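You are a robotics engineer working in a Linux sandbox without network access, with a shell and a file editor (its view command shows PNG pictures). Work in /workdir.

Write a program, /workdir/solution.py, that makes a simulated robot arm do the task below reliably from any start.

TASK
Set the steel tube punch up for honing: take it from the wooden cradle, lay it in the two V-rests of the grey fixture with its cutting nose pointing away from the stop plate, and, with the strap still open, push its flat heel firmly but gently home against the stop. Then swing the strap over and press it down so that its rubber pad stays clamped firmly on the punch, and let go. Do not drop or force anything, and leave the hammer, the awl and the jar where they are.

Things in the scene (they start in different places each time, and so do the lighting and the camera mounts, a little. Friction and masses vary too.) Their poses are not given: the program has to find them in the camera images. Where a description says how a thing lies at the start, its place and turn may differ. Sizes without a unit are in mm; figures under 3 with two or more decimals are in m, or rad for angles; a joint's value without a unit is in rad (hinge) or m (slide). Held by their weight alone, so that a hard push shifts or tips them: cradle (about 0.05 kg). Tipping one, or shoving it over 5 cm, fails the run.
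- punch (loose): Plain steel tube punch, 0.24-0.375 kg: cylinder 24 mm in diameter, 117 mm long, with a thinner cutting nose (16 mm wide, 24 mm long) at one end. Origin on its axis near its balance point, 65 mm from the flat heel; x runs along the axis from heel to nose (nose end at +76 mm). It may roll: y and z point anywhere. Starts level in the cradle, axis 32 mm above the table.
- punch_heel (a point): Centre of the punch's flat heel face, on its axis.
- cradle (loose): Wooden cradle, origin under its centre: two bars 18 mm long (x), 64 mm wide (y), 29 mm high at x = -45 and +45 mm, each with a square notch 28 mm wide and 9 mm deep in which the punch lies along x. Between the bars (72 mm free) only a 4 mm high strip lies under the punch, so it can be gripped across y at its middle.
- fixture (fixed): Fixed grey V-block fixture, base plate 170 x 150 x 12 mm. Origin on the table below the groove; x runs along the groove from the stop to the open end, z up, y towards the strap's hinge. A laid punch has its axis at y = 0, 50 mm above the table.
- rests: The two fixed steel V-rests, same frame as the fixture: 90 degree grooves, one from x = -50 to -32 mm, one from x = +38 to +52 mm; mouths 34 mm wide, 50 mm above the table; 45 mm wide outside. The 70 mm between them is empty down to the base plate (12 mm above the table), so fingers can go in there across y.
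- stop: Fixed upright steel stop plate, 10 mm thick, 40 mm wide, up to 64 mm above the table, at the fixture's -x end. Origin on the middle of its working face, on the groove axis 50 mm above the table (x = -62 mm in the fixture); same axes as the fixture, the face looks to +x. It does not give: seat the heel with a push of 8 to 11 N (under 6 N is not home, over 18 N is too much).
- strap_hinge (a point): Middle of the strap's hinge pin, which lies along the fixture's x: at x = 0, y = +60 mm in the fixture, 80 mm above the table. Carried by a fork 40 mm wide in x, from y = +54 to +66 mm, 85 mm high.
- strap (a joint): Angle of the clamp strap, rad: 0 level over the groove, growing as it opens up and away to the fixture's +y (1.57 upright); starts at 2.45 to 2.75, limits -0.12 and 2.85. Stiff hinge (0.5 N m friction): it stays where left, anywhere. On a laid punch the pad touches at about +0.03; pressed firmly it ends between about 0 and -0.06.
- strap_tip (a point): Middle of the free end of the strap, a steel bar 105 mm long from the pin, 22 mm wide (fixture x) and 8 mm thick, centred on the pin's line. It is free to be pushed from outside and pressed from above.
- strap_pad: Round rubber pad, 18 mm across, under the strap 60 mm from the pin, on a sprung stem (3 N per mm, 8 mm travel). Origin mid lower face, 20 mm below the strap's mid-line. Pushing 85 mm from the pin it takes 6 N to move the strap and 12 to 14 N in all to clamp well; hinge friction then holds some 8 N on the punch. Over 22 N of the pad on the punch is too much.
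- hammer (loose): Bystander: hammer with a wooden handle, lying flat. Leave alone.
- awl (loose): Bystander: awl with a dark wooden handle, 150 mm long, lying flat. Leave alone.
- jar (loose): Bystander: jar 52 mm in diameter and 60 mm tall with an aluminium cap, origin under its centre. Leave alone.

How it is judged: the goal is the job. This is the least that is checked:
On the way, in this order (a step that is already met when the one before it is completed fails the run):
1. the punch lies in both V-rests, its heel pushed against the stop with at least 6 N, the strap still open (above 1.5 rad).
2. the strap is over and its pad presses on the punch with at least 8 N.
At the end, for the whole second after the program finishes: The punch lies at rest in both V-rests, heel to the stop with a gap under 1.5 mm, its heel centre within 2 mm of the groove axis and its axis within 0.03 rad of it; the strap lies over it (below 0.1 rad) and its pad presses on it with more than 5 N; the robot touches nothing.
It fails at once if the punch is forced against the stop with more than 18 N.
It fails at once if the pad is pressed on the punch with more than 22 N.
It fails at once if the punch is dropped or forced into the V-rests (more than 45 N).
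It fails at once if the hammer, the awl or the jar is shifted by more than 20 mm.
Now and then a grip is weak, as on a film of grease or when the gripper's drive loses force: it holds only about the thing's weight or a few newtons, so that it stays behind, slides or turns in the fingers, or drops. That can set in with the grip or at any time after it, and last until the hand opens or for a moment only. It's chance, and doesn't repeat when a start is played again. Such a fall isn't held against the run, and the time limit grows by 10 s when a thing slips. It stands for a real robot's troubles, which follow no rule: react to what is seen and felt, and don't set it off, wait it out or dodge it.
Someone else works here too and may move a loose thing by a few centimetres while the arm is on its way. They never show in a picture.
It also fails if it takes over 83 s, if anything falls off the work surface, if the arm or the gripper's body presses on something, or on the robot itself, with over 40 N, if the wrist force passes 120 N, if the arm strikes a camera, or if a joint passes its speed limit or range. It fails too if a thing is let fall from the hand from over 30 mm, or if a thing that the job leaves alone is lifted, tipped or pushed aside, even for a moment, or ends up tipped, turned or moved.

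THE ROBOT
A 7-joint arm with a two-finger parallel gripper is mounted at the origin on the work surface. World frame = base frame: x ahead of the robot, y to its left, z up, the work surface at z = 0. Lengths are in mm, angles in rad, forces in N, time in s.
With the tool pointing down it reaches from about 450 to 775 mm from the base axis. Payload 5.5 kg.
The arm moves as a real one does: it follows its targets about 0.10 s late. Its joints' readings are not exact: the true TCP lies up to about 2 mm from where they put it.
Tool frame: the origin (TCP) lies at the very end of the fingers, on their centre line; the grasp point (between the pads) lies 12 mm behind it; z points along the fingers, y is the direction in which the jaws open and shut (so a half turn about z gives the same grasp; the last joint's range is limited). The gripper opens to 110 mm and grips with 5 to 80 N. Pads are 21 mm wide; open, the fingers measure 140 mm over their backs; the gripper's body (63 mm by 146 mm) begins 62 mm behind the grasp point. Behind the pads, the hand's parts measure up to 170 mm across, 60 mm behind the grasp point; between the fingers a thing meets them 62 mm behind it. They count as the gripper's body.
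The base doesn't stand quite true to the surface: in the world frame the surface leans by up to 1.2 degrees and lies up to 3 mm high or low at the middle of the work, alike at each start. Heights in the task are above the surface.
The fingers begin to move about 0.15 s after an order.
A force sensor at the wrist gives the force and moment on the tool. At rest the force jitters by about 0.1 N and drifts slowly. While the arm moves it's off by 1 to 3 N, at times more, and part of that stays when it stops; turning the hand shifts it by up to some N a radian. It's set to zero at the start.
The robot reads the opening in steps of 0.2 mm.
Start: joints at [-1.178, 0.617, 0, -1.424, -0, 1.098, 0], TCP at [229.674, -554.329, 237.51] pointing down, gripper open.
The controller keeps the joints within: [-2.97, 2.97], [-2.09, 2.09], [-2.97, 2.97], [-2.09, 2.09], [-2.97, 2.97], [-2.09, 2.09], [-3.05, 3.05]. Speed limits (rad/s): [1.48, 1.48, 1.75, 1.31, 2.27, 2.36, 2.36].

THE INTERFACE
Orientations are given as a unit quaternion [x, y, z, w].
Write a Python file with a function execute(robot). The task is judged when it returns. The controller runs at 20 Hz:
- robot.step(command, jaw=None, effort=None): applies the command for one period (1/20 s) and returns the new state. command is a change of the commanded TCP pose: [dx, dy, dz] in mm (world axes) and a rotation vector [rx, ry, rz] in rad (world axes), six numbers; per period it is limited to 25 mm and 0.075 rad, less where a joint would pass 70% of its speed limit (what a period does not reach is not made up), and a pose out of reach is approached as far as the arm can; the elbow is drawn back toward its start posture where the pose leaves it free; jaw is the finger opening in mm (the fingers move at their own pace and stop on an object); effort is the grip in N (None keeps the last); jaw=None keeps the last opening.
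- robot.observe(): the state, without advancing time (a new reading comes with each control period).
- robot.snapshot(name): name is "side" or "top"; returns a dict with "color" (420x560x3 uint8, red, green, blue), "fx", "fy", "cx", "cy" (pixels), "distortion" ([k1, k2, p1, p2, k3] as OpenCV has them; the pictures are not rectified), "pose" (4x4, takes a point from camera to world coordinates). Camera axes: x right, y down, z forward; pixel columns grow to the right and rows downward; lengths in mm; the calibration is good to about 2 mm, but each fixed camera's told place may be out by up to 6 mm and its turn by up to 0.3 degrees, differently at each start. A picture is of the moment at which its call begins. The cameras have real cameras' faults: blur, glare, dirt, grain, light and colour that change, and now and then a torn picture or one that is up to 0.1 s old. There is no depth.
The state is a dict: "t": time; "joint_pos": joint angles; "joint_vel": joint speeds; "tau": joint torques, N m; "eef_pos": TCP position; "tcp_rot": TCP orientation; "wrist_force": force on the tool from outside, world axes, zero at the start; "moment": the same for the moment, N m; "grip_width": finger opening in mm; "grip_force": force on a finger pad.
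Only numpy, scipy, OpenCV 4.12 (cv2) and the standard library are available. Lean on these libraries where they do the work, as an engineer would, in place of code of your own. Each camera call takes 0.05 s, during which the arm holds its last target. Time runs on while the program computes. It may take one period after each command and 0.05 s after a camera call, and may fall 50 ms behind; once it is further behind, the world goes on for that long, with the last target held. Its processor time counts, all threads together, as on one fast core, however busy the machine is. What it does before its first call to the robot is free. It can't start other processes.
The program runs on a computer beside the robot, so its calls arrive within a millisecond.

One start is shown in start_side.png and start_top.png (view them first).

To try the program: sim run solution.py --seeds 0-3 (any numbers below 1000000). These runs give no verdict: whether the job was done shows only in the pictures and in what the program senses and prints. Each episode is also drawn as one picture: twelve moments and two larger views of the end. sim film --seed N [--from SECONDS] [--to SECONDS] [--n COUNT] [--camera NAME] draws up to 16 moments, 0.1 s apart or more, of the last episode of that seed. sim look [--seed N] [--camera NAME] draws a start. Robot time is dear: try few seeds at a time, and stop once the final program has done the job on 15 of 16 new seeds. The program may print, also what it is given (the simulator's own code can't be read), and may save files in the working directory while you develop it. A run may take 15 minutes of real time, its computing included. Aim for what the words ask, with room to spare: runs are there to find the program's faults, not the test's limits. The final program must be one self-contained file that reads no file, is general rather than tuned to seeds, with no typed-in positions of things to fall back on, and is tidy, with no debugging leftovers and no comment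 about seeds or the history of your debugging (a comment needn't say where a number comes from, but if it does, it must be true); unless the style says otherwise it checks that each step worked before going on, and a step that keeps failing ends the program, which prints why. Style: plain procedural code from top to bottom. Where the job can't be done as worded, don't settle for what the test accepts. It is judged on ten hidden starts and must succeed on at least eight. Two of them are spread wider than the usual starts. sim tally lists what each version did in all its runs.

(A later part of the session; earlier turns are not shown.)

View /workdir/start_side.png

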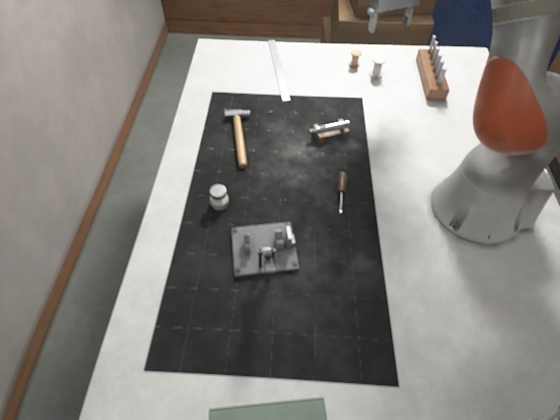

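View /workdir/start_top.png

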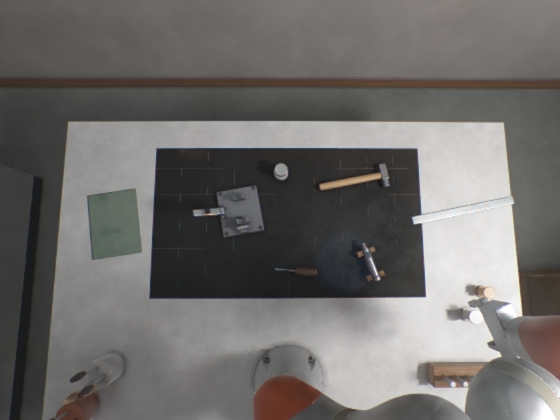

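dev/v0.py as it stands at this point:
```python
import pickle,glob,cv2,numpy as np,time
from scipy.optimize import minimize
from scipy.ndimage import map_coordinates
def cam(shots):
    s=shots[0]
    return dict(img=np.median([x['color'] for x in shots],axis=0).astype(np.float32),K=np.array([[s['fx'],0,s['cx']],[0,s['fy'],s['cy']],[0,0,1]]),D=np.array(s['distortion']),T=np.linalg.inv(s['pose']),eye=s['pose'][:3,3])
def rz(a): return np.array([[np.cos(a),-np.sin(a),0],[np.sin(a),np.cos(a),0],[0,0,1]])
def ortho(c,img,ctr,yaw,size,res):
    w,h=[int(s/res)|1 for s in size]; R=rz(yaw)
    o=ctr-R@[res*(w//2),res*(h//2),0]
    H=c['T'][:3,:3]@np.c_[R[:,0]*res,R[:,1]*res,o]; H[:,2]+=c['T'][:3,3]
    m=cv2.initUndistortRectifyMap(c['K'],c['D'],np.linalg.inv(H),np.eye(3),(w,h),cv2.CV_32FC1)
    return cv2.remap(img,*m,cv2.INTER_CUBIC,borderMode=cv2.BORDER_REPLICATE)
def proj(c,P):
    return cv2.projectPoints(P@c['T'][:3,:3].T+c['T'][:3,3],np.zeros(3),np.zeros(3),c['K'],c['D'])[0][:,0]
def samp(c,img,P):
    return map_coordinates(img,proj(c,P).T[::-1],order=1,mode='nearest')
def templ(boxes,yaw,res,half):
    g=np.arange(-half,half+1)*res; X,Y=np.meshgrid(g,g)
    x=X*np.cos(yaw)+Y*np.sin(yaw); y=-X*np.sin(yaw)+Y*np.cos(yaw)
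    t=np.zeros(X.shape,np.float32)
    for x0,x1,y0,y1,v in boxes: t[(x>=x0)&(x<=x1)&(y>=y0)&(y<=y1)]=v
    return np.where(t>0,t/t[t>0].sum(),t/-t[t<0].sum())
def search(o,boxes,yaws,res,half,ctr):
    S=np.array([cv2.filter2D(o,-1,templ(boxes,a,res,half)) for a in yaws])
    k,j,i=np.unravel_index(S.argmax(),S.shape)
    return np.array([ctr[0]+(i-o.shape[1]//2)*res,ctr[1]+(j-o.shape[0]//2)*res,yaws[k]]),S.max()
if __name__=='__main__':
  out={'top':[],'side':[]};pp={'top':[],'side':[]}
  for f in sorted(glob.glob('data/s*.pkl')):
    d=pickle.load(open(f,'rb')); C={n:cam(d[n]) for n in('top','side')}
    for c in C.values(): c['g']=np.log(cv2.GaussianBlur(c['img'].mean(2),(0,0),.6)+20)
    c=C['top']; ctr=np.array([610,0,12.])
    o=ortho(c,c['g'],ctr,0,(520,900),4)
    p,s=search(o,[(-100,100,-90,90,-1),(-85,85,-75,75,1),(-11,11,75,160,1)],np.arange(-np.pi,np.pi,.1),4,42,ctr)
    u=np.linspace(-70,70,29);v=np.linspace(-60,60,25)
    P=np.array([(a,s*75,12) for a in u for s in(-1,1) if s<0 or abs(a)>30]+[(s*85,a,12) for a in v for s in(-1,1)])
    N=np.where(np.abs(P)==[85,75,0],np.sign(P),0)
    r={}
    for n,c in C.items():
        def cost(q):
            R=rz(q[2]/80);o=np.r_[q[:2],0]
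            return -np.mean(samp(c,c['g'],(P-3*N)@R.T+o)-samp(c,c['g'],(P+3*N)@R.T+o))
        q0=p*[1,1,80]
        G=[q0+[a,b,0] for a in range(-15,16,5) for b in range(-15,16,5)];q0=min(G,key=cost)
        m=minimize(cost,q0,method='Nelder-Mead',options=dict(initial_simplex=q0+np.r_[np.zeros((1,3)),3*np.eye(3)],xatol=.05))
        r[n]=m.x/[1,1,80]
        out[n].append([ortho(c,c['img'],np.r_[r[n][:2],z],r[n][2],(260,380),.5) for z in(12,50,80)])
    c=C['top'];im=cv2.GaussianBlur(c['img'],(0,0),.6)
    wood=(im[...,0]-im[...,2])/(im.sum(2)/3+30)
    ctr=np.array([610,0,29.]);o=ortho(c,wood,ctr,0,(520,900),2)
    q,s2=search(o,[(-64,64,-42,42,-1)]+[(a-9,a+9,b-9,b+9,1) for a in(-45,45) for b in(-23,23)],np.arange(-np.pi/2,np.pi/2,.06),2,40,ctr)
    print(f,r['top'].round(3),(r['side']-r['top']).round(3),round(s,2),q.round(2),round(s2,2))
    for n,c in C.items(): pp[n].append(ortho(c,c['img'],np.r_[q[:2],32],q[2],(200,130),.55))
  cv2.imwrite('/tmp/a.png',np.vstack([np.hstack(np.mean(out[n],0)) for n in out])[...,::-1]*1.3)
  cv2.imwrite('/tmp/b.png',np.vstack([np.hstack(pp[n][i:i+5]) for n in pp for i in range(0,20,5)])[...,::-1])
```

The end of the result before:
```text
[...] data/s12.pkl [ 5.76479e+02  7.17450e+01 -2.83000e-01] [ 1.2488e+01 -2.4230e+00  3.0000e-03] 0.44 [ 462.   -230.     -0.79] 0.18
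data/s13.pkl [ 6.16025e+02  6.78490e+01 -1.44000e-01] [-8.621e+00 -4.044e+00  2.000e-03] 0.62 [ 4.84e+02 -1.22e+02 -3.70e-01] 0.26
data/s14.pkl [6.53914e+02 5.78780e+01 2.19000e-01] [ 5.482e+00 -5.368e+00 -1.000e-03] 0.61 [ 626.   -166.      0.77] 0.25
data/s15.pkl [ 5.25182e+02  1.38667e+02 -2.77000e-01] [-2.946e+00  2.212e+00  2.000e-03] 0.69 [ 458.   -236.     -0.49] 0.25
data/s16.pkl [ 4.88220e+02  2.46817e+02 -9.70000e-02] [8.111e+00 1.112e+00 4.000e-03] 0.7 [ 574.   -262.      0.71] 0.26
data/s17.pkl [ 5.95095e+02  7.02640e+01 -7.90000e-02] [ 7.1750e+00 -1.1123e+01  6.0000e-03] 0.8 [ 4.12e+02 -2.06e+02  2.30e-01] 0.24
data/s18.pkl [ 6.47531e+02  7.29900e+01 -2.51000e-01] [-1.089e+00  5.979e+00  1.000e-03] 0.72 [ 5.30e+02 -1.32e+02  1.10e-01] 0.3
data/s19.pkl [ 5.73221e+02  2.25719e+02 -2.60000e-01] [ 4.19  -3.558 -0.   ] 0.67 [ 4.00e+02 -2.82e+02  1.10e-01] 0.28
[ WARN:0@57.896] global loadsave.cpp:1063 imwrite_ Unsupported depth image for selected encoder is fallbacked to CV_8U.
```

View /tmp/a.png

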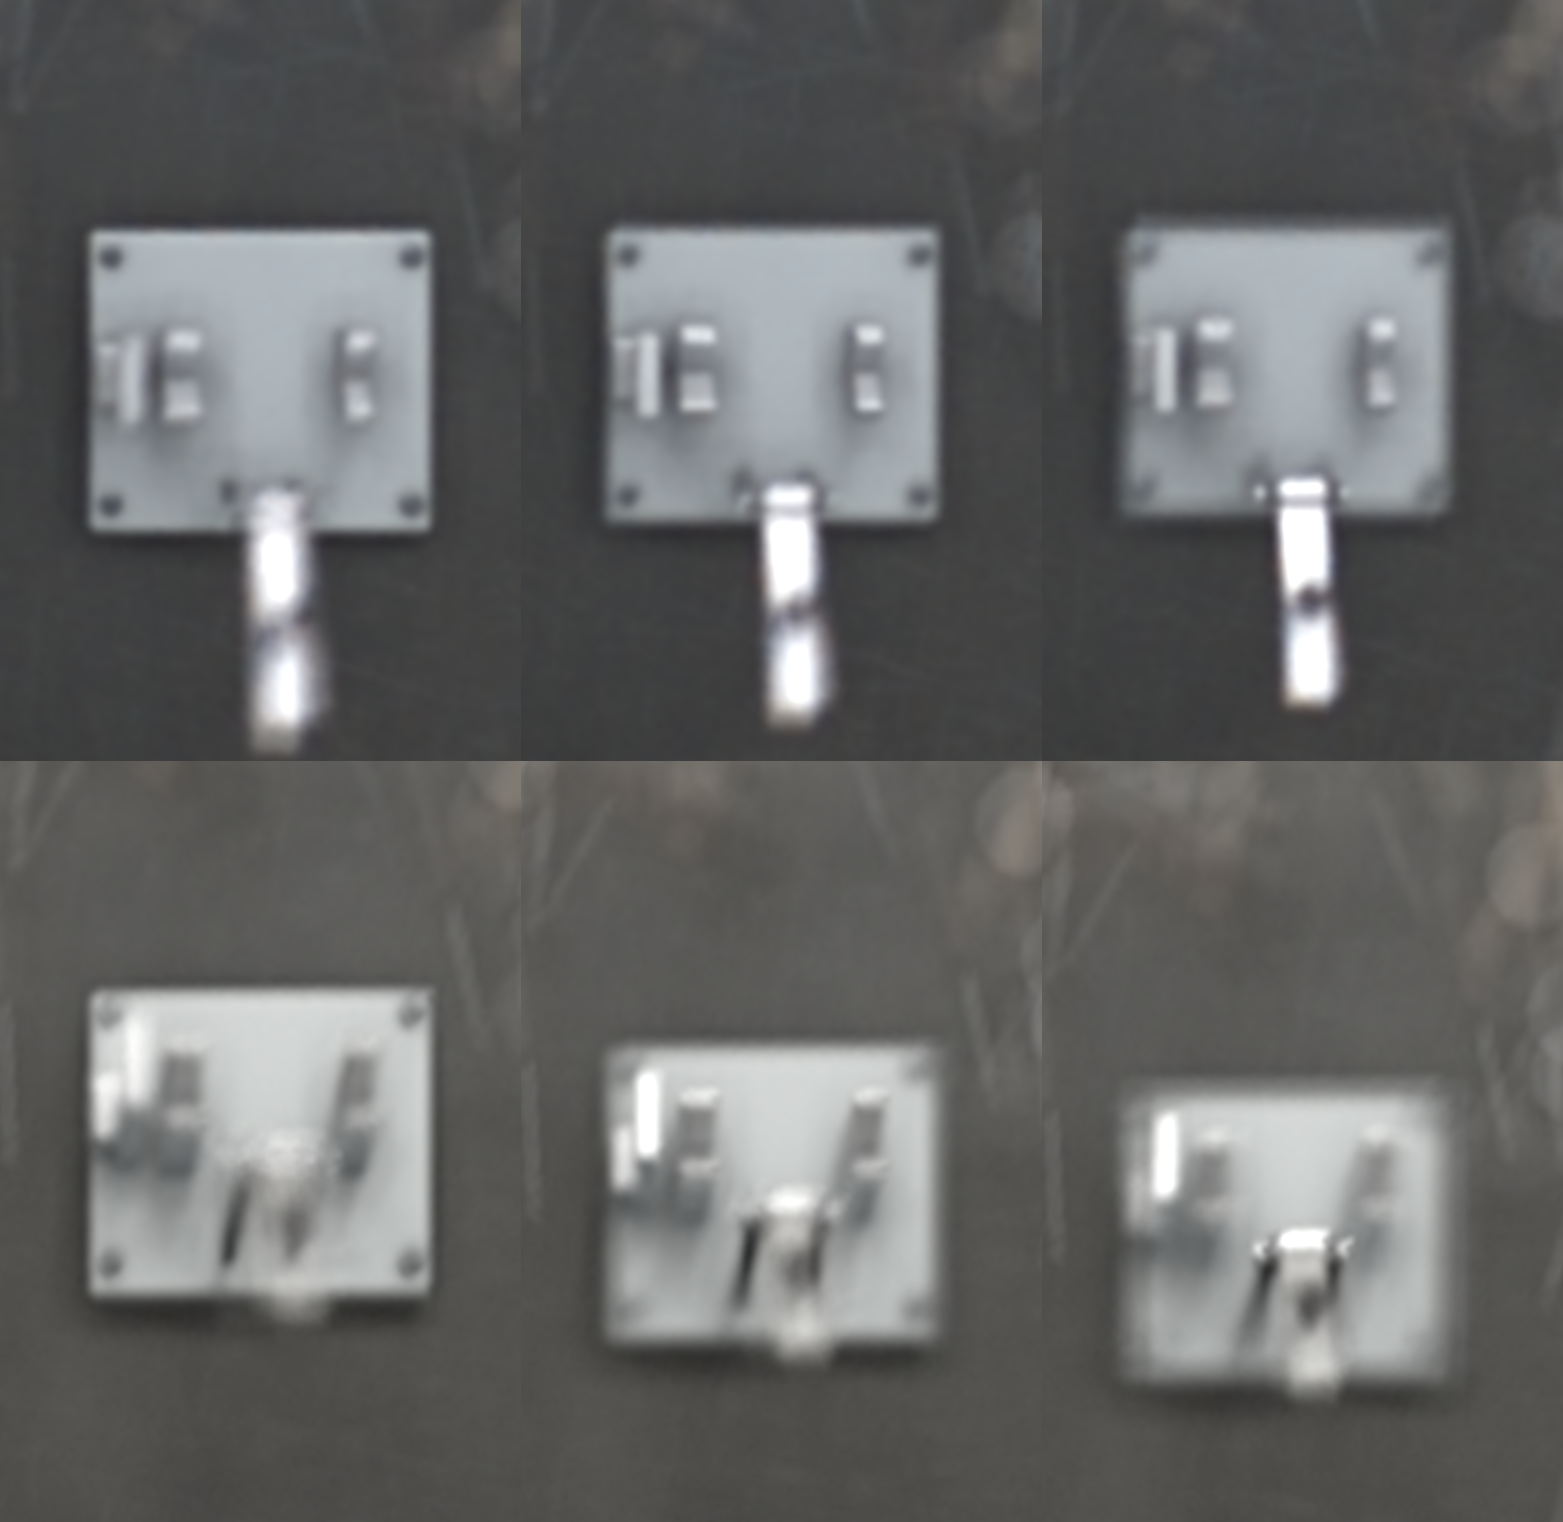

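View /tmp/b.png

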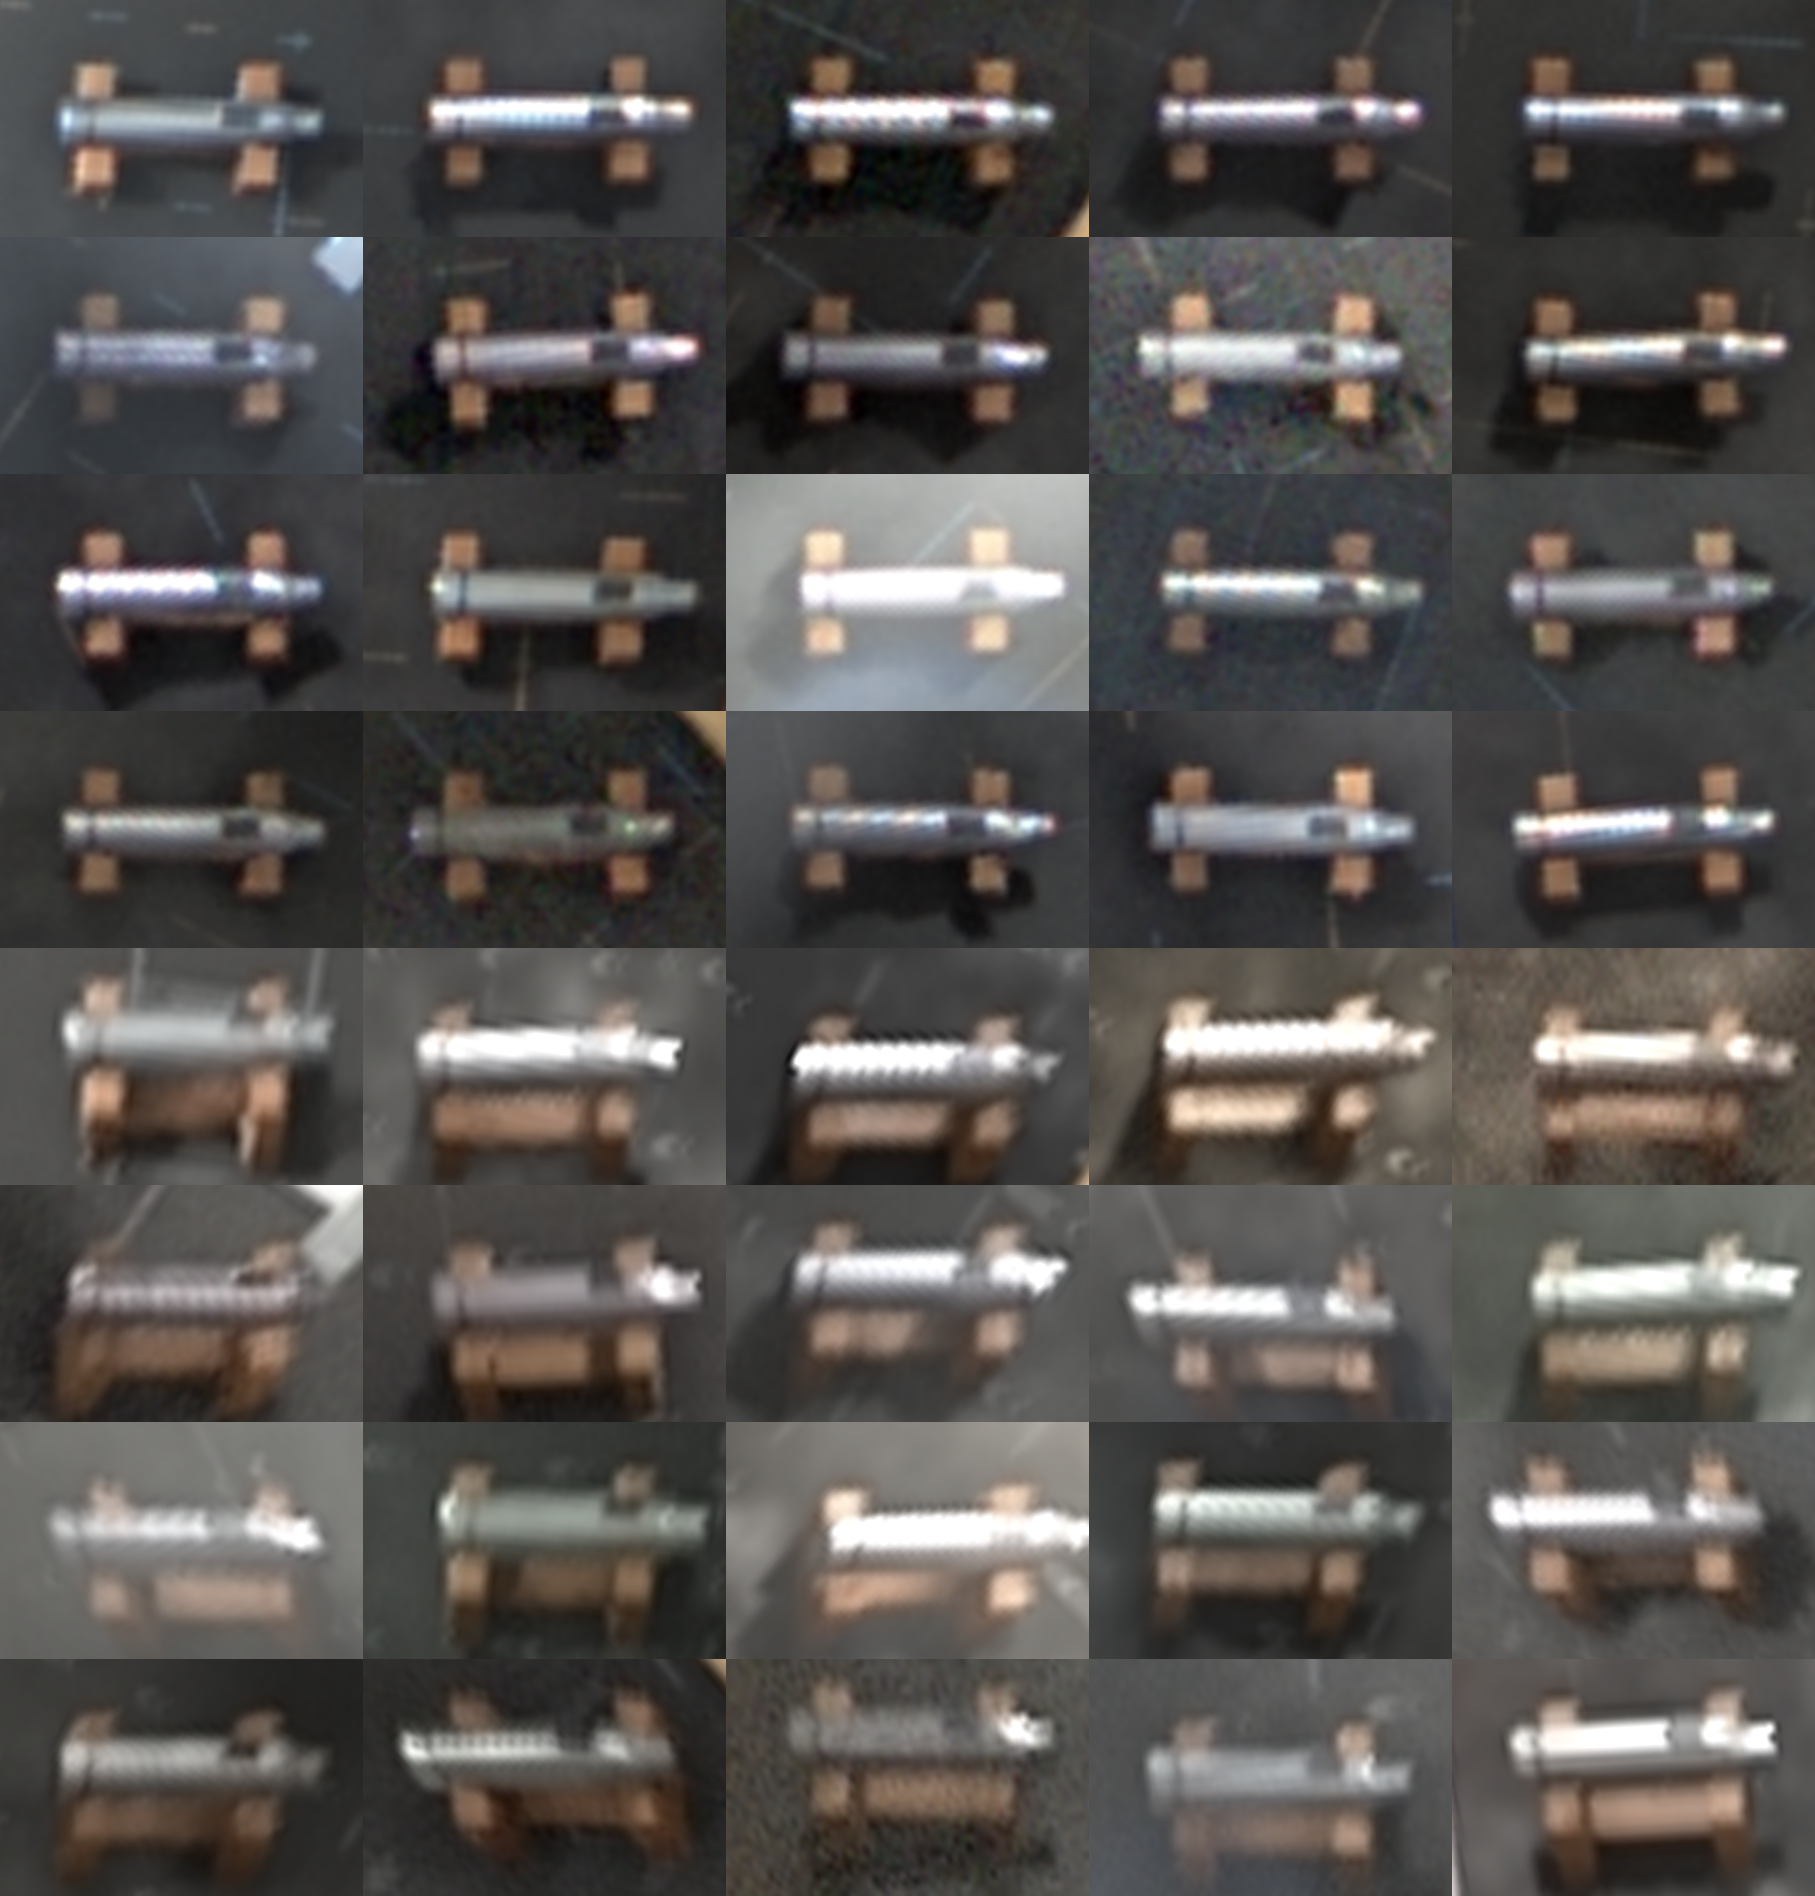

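```bash
cd /workdir; cat > dev/exp1.py <<'E'
import pickle, numpy as np
from scipy.spatial.transform import Rotation as Ro
def execute(robot):
    s=robot.observe(); L=[]; S=dict(p=s['eef_pos'].copy(),R=Ro.from_quat(s['tcp_rot']),tag='')
    def step(p,R=None,**k):
        R=S['R'] if R is None else R
        s=robot.step(np.r_[p-S['p'],(R*S['R'].inv()).as_rotvec()],**k); S['p']=np.array(p,float);S['R']=R
        L.append(dict(s,cmd=S['p'].copy(),tag=S['tag']));return s
    def move(p,R=None,v=250,**k):
        p0,R0=S['p'],S['R'];R=R0 if R is None else R
        r=(R*R0.inv()).as_rotvec();n=int(max(np.linalg.norm(p-p0)/v*1.5,np.linalg.norm(r)/.9*1.5,.4)*20)
        for i in range(1,n+1):
            u=i/n;u=u*u*(3-2*u);step(p0+(p-p0)*u,Ro.from_rotvec(r*u)*R0,**k)
    def wait(n):
        for i in range(n): s=step(S['p'])
        return s
    D=Ro.from_matrix(np.diag([-1,1,-1.]))
    pics=[]
    for i,(x,y) in enumerate([(600,-250),(450,-150),(700,-60+130),(480,250),(700,380)]):
        S['tag']='go%d'%i
        if i==2: x,y=640,-20
        move(np.array([x,y,190.]),D,jaw=0 if i else 60);
        if i==0: move(np.array([x,y,100.]));pics.append((robot.snapshot('side'),robot.snapshot('top')));step(S['p'],jaw=0)
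        move(np.array([x,y,14.]));wait(8)
        S['tag']='touch%d'%i
        for k in range(4): s=step(S['p']-[0,0,.3])
        f0=s['wrist_force']
        for k in range(100):
            s=step(S['p']-[0,0,.3])
            if s['wrist_force'][2]-f0[2]>5:break
        s=wait(8);print(s['eef_pos'].round(2),S['p'].round(2),(s['wrist_force']-f0).round(1))
        S['tag']='up%d'%i
        if i==3:
            move(np.array([x,y,50.]));wait(10);pics.append((robot.snapshot('side'),robot.snapshot('top')))
            for d in ([-.3,0,0],[.05,0,0],[0,.1,0],[0,-.1,0]):
                S['tag']='air'+str(d)
                for k in range(15): step(S['p']+d)
                wait(8)
            S['tag']='up'
        move(np.array([x,y,190.]))
    pickle.dump((L,pics),open('/workdir/dev/exp1.pkl','wb'))
E
sim run dev/exp1.py --seeds 0 --film; ls pics
cat > dev/plot.py <<'E'
import cv2,numpy as np
def plot(t,rows,name,tags=None,W=1800,H=230):
    out=[]
    for title,Y in rows:
        Y=np.array(Y,float).reshape(len(t),-1);im=np.full((H,W,3),255,np.uint8);lo,hi=Y.min(),Y.max()+1e-6
        X=((np.array(t)-t[0])/(t[-1]-t[0])*(W-70)+60).astype(int)
        for v in np.linspace(lo,hi,5):
            y=int(H-12-(v-lo)/(hi-lo)*(H-30));cv2.line(im,(60,y),(W,y),(225,)*3);cv2.putText(im,'%.2f'%v,(0,y+4),0,.4,(0,0,0))
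        for k in range(1,len(t)):
            if tags and tags[k]!=tags[k-1]:
                cv2.line(im,(X[k],0),(X[k],H),(190,)*3)
                if not out: cv2.putText(im,'%s %.1f'%(tags[k],t[k]),(X[k],12+12*(k%5)),0,.4,(0,0,0))
        for j in range(Y.shape[1]):
            cv2.polylines(im,[np.c_[X,H-12-(Y[:,j]-lo)/(hi-lo)*(H-30)].astype(np.int32)],False,[(0,0,220),(0,160,0),(220,0,0),(0,0,0)][j%4],1,cv2.LINE_AA)
        cv2.putText(im,title,(70,H-2),0,.5,(0,0,0));out.append(im)
    cv2.imwrite(name,np.vstack(out))
E
cd dev; python3 -c "
import pickle,numpy as np,cv2
from plot import plot
L,P=pickle.load(open('exp1.pkl','rb'));g=lambda k:np.array([l[k] for l in L])
plot(g('t'),[('F',g('wrist_force')),('M',g('moment')),('err',np.clip(g('cmd')-g('eef_pos'),-2,2)),('z',g('eef_pos')[:,2]),('w',g('grip_width'))],'/tmp/p.png',list(g('tag')))
np.set_printoptions(precision=2,suppress=True)
for l in [l for l in L if l['tag']=='touch1'][-18:]:print(l['cmd'][2].round(2),l['eef_pos'],l['wrist_force'])
cv2.imwrite('/tmp/a.png',cv2.resize(np.vstack([np.hstack([a['color'],b['color']]) for a,b in P])[...,::-1],None,fx=1.7,fy=1.7,interpolation=cv2.INTER_CUBIC))
"
```

View /tmp/p.png

View /tmp/a.png

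```text
seed 0: ran (40.8 s)
  peaks (forces smoothed over 0.04 s; joint_speed as a share of its limit): {'wrist_N': 38.0, 'joint_speed': 0.7}
  printed:
    [ 600.03 -250.02    6.13] [ 600.  -250.     5.6] [-7.   2.9 19.3]
    [ 450.03 -150.01    3.41] [ 450.  -150.     2.9] [-8.5  3.5 36.9]
    [640.03 -20.     3.11] [640.  -20.    2.6] [-7.5  0.4 19.6]
    [480.02 250.01  -2.06] [480.  250.   -2.5] [-6.4 -3.2 24.5]
    [680.07 368.19  -2.05] [700.  380.   -2.8] [-6.7 -3.2 15.6]
seed 0 drawn, picture: /workdir/pics/film_21_0.png
1 run
film_21_0.png
5.6 [ 449.99 -150.      6.15] [-0.98 -0.09 -0.18]
5.3 [ 449.99 -150.      5.85] [-0.91 -0.22 -0.01]
5.0 [ 450.   -150.      5.55] [-1.07 -0.39  0.  ]
4.7 [ 449.99 -150.      5.25] [-1.09 -0.23 -0.19]
4.4 [ 449.99 -149.99    4.95] [-0.99 -0.32  0.04]
4.1 [ 449.99 -150.      4.65] [-0.95 -0.26 -0.29]
3.8 [ 449.99 -149.99    4.35] [-0.95 -0.19 -0.38]
3.5 [ 449.99 -149.99    4.05] [-0.78 -0.05 -0.01]
3.2 [ 449.99 -150.      3.75] [-0.93 -0.13  0.02]
2.9 [ 450.  -150.     3.5] [-4.38  1.35 18.42]
2.9 [ 450.01 -150.      3.42] [-7.74  2.48 32.51]
2.9 [ 450.02 -150.      3.41] [-8.76  2.81 36.24]
2.9 [ 450.02 -150.01    3.41] [-9.02  3.09 37.  ]
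2.9 [ 450.03 -150.01    3.41] [-9.27  3.05 37.13]
2.9 [ 450.02 -150.01    3.4 ] [-9.15  3.09 36.84]
2.9 [ 450.03 -150.      3.41] [-9.2   3.08 36.87]
2.9 [ 450.03 -150.01    3.41] [-9.24  3.13 37.03]
2.9 [ 450.03 -150.01    3.41] [-9.33  3.13 36.94]
```

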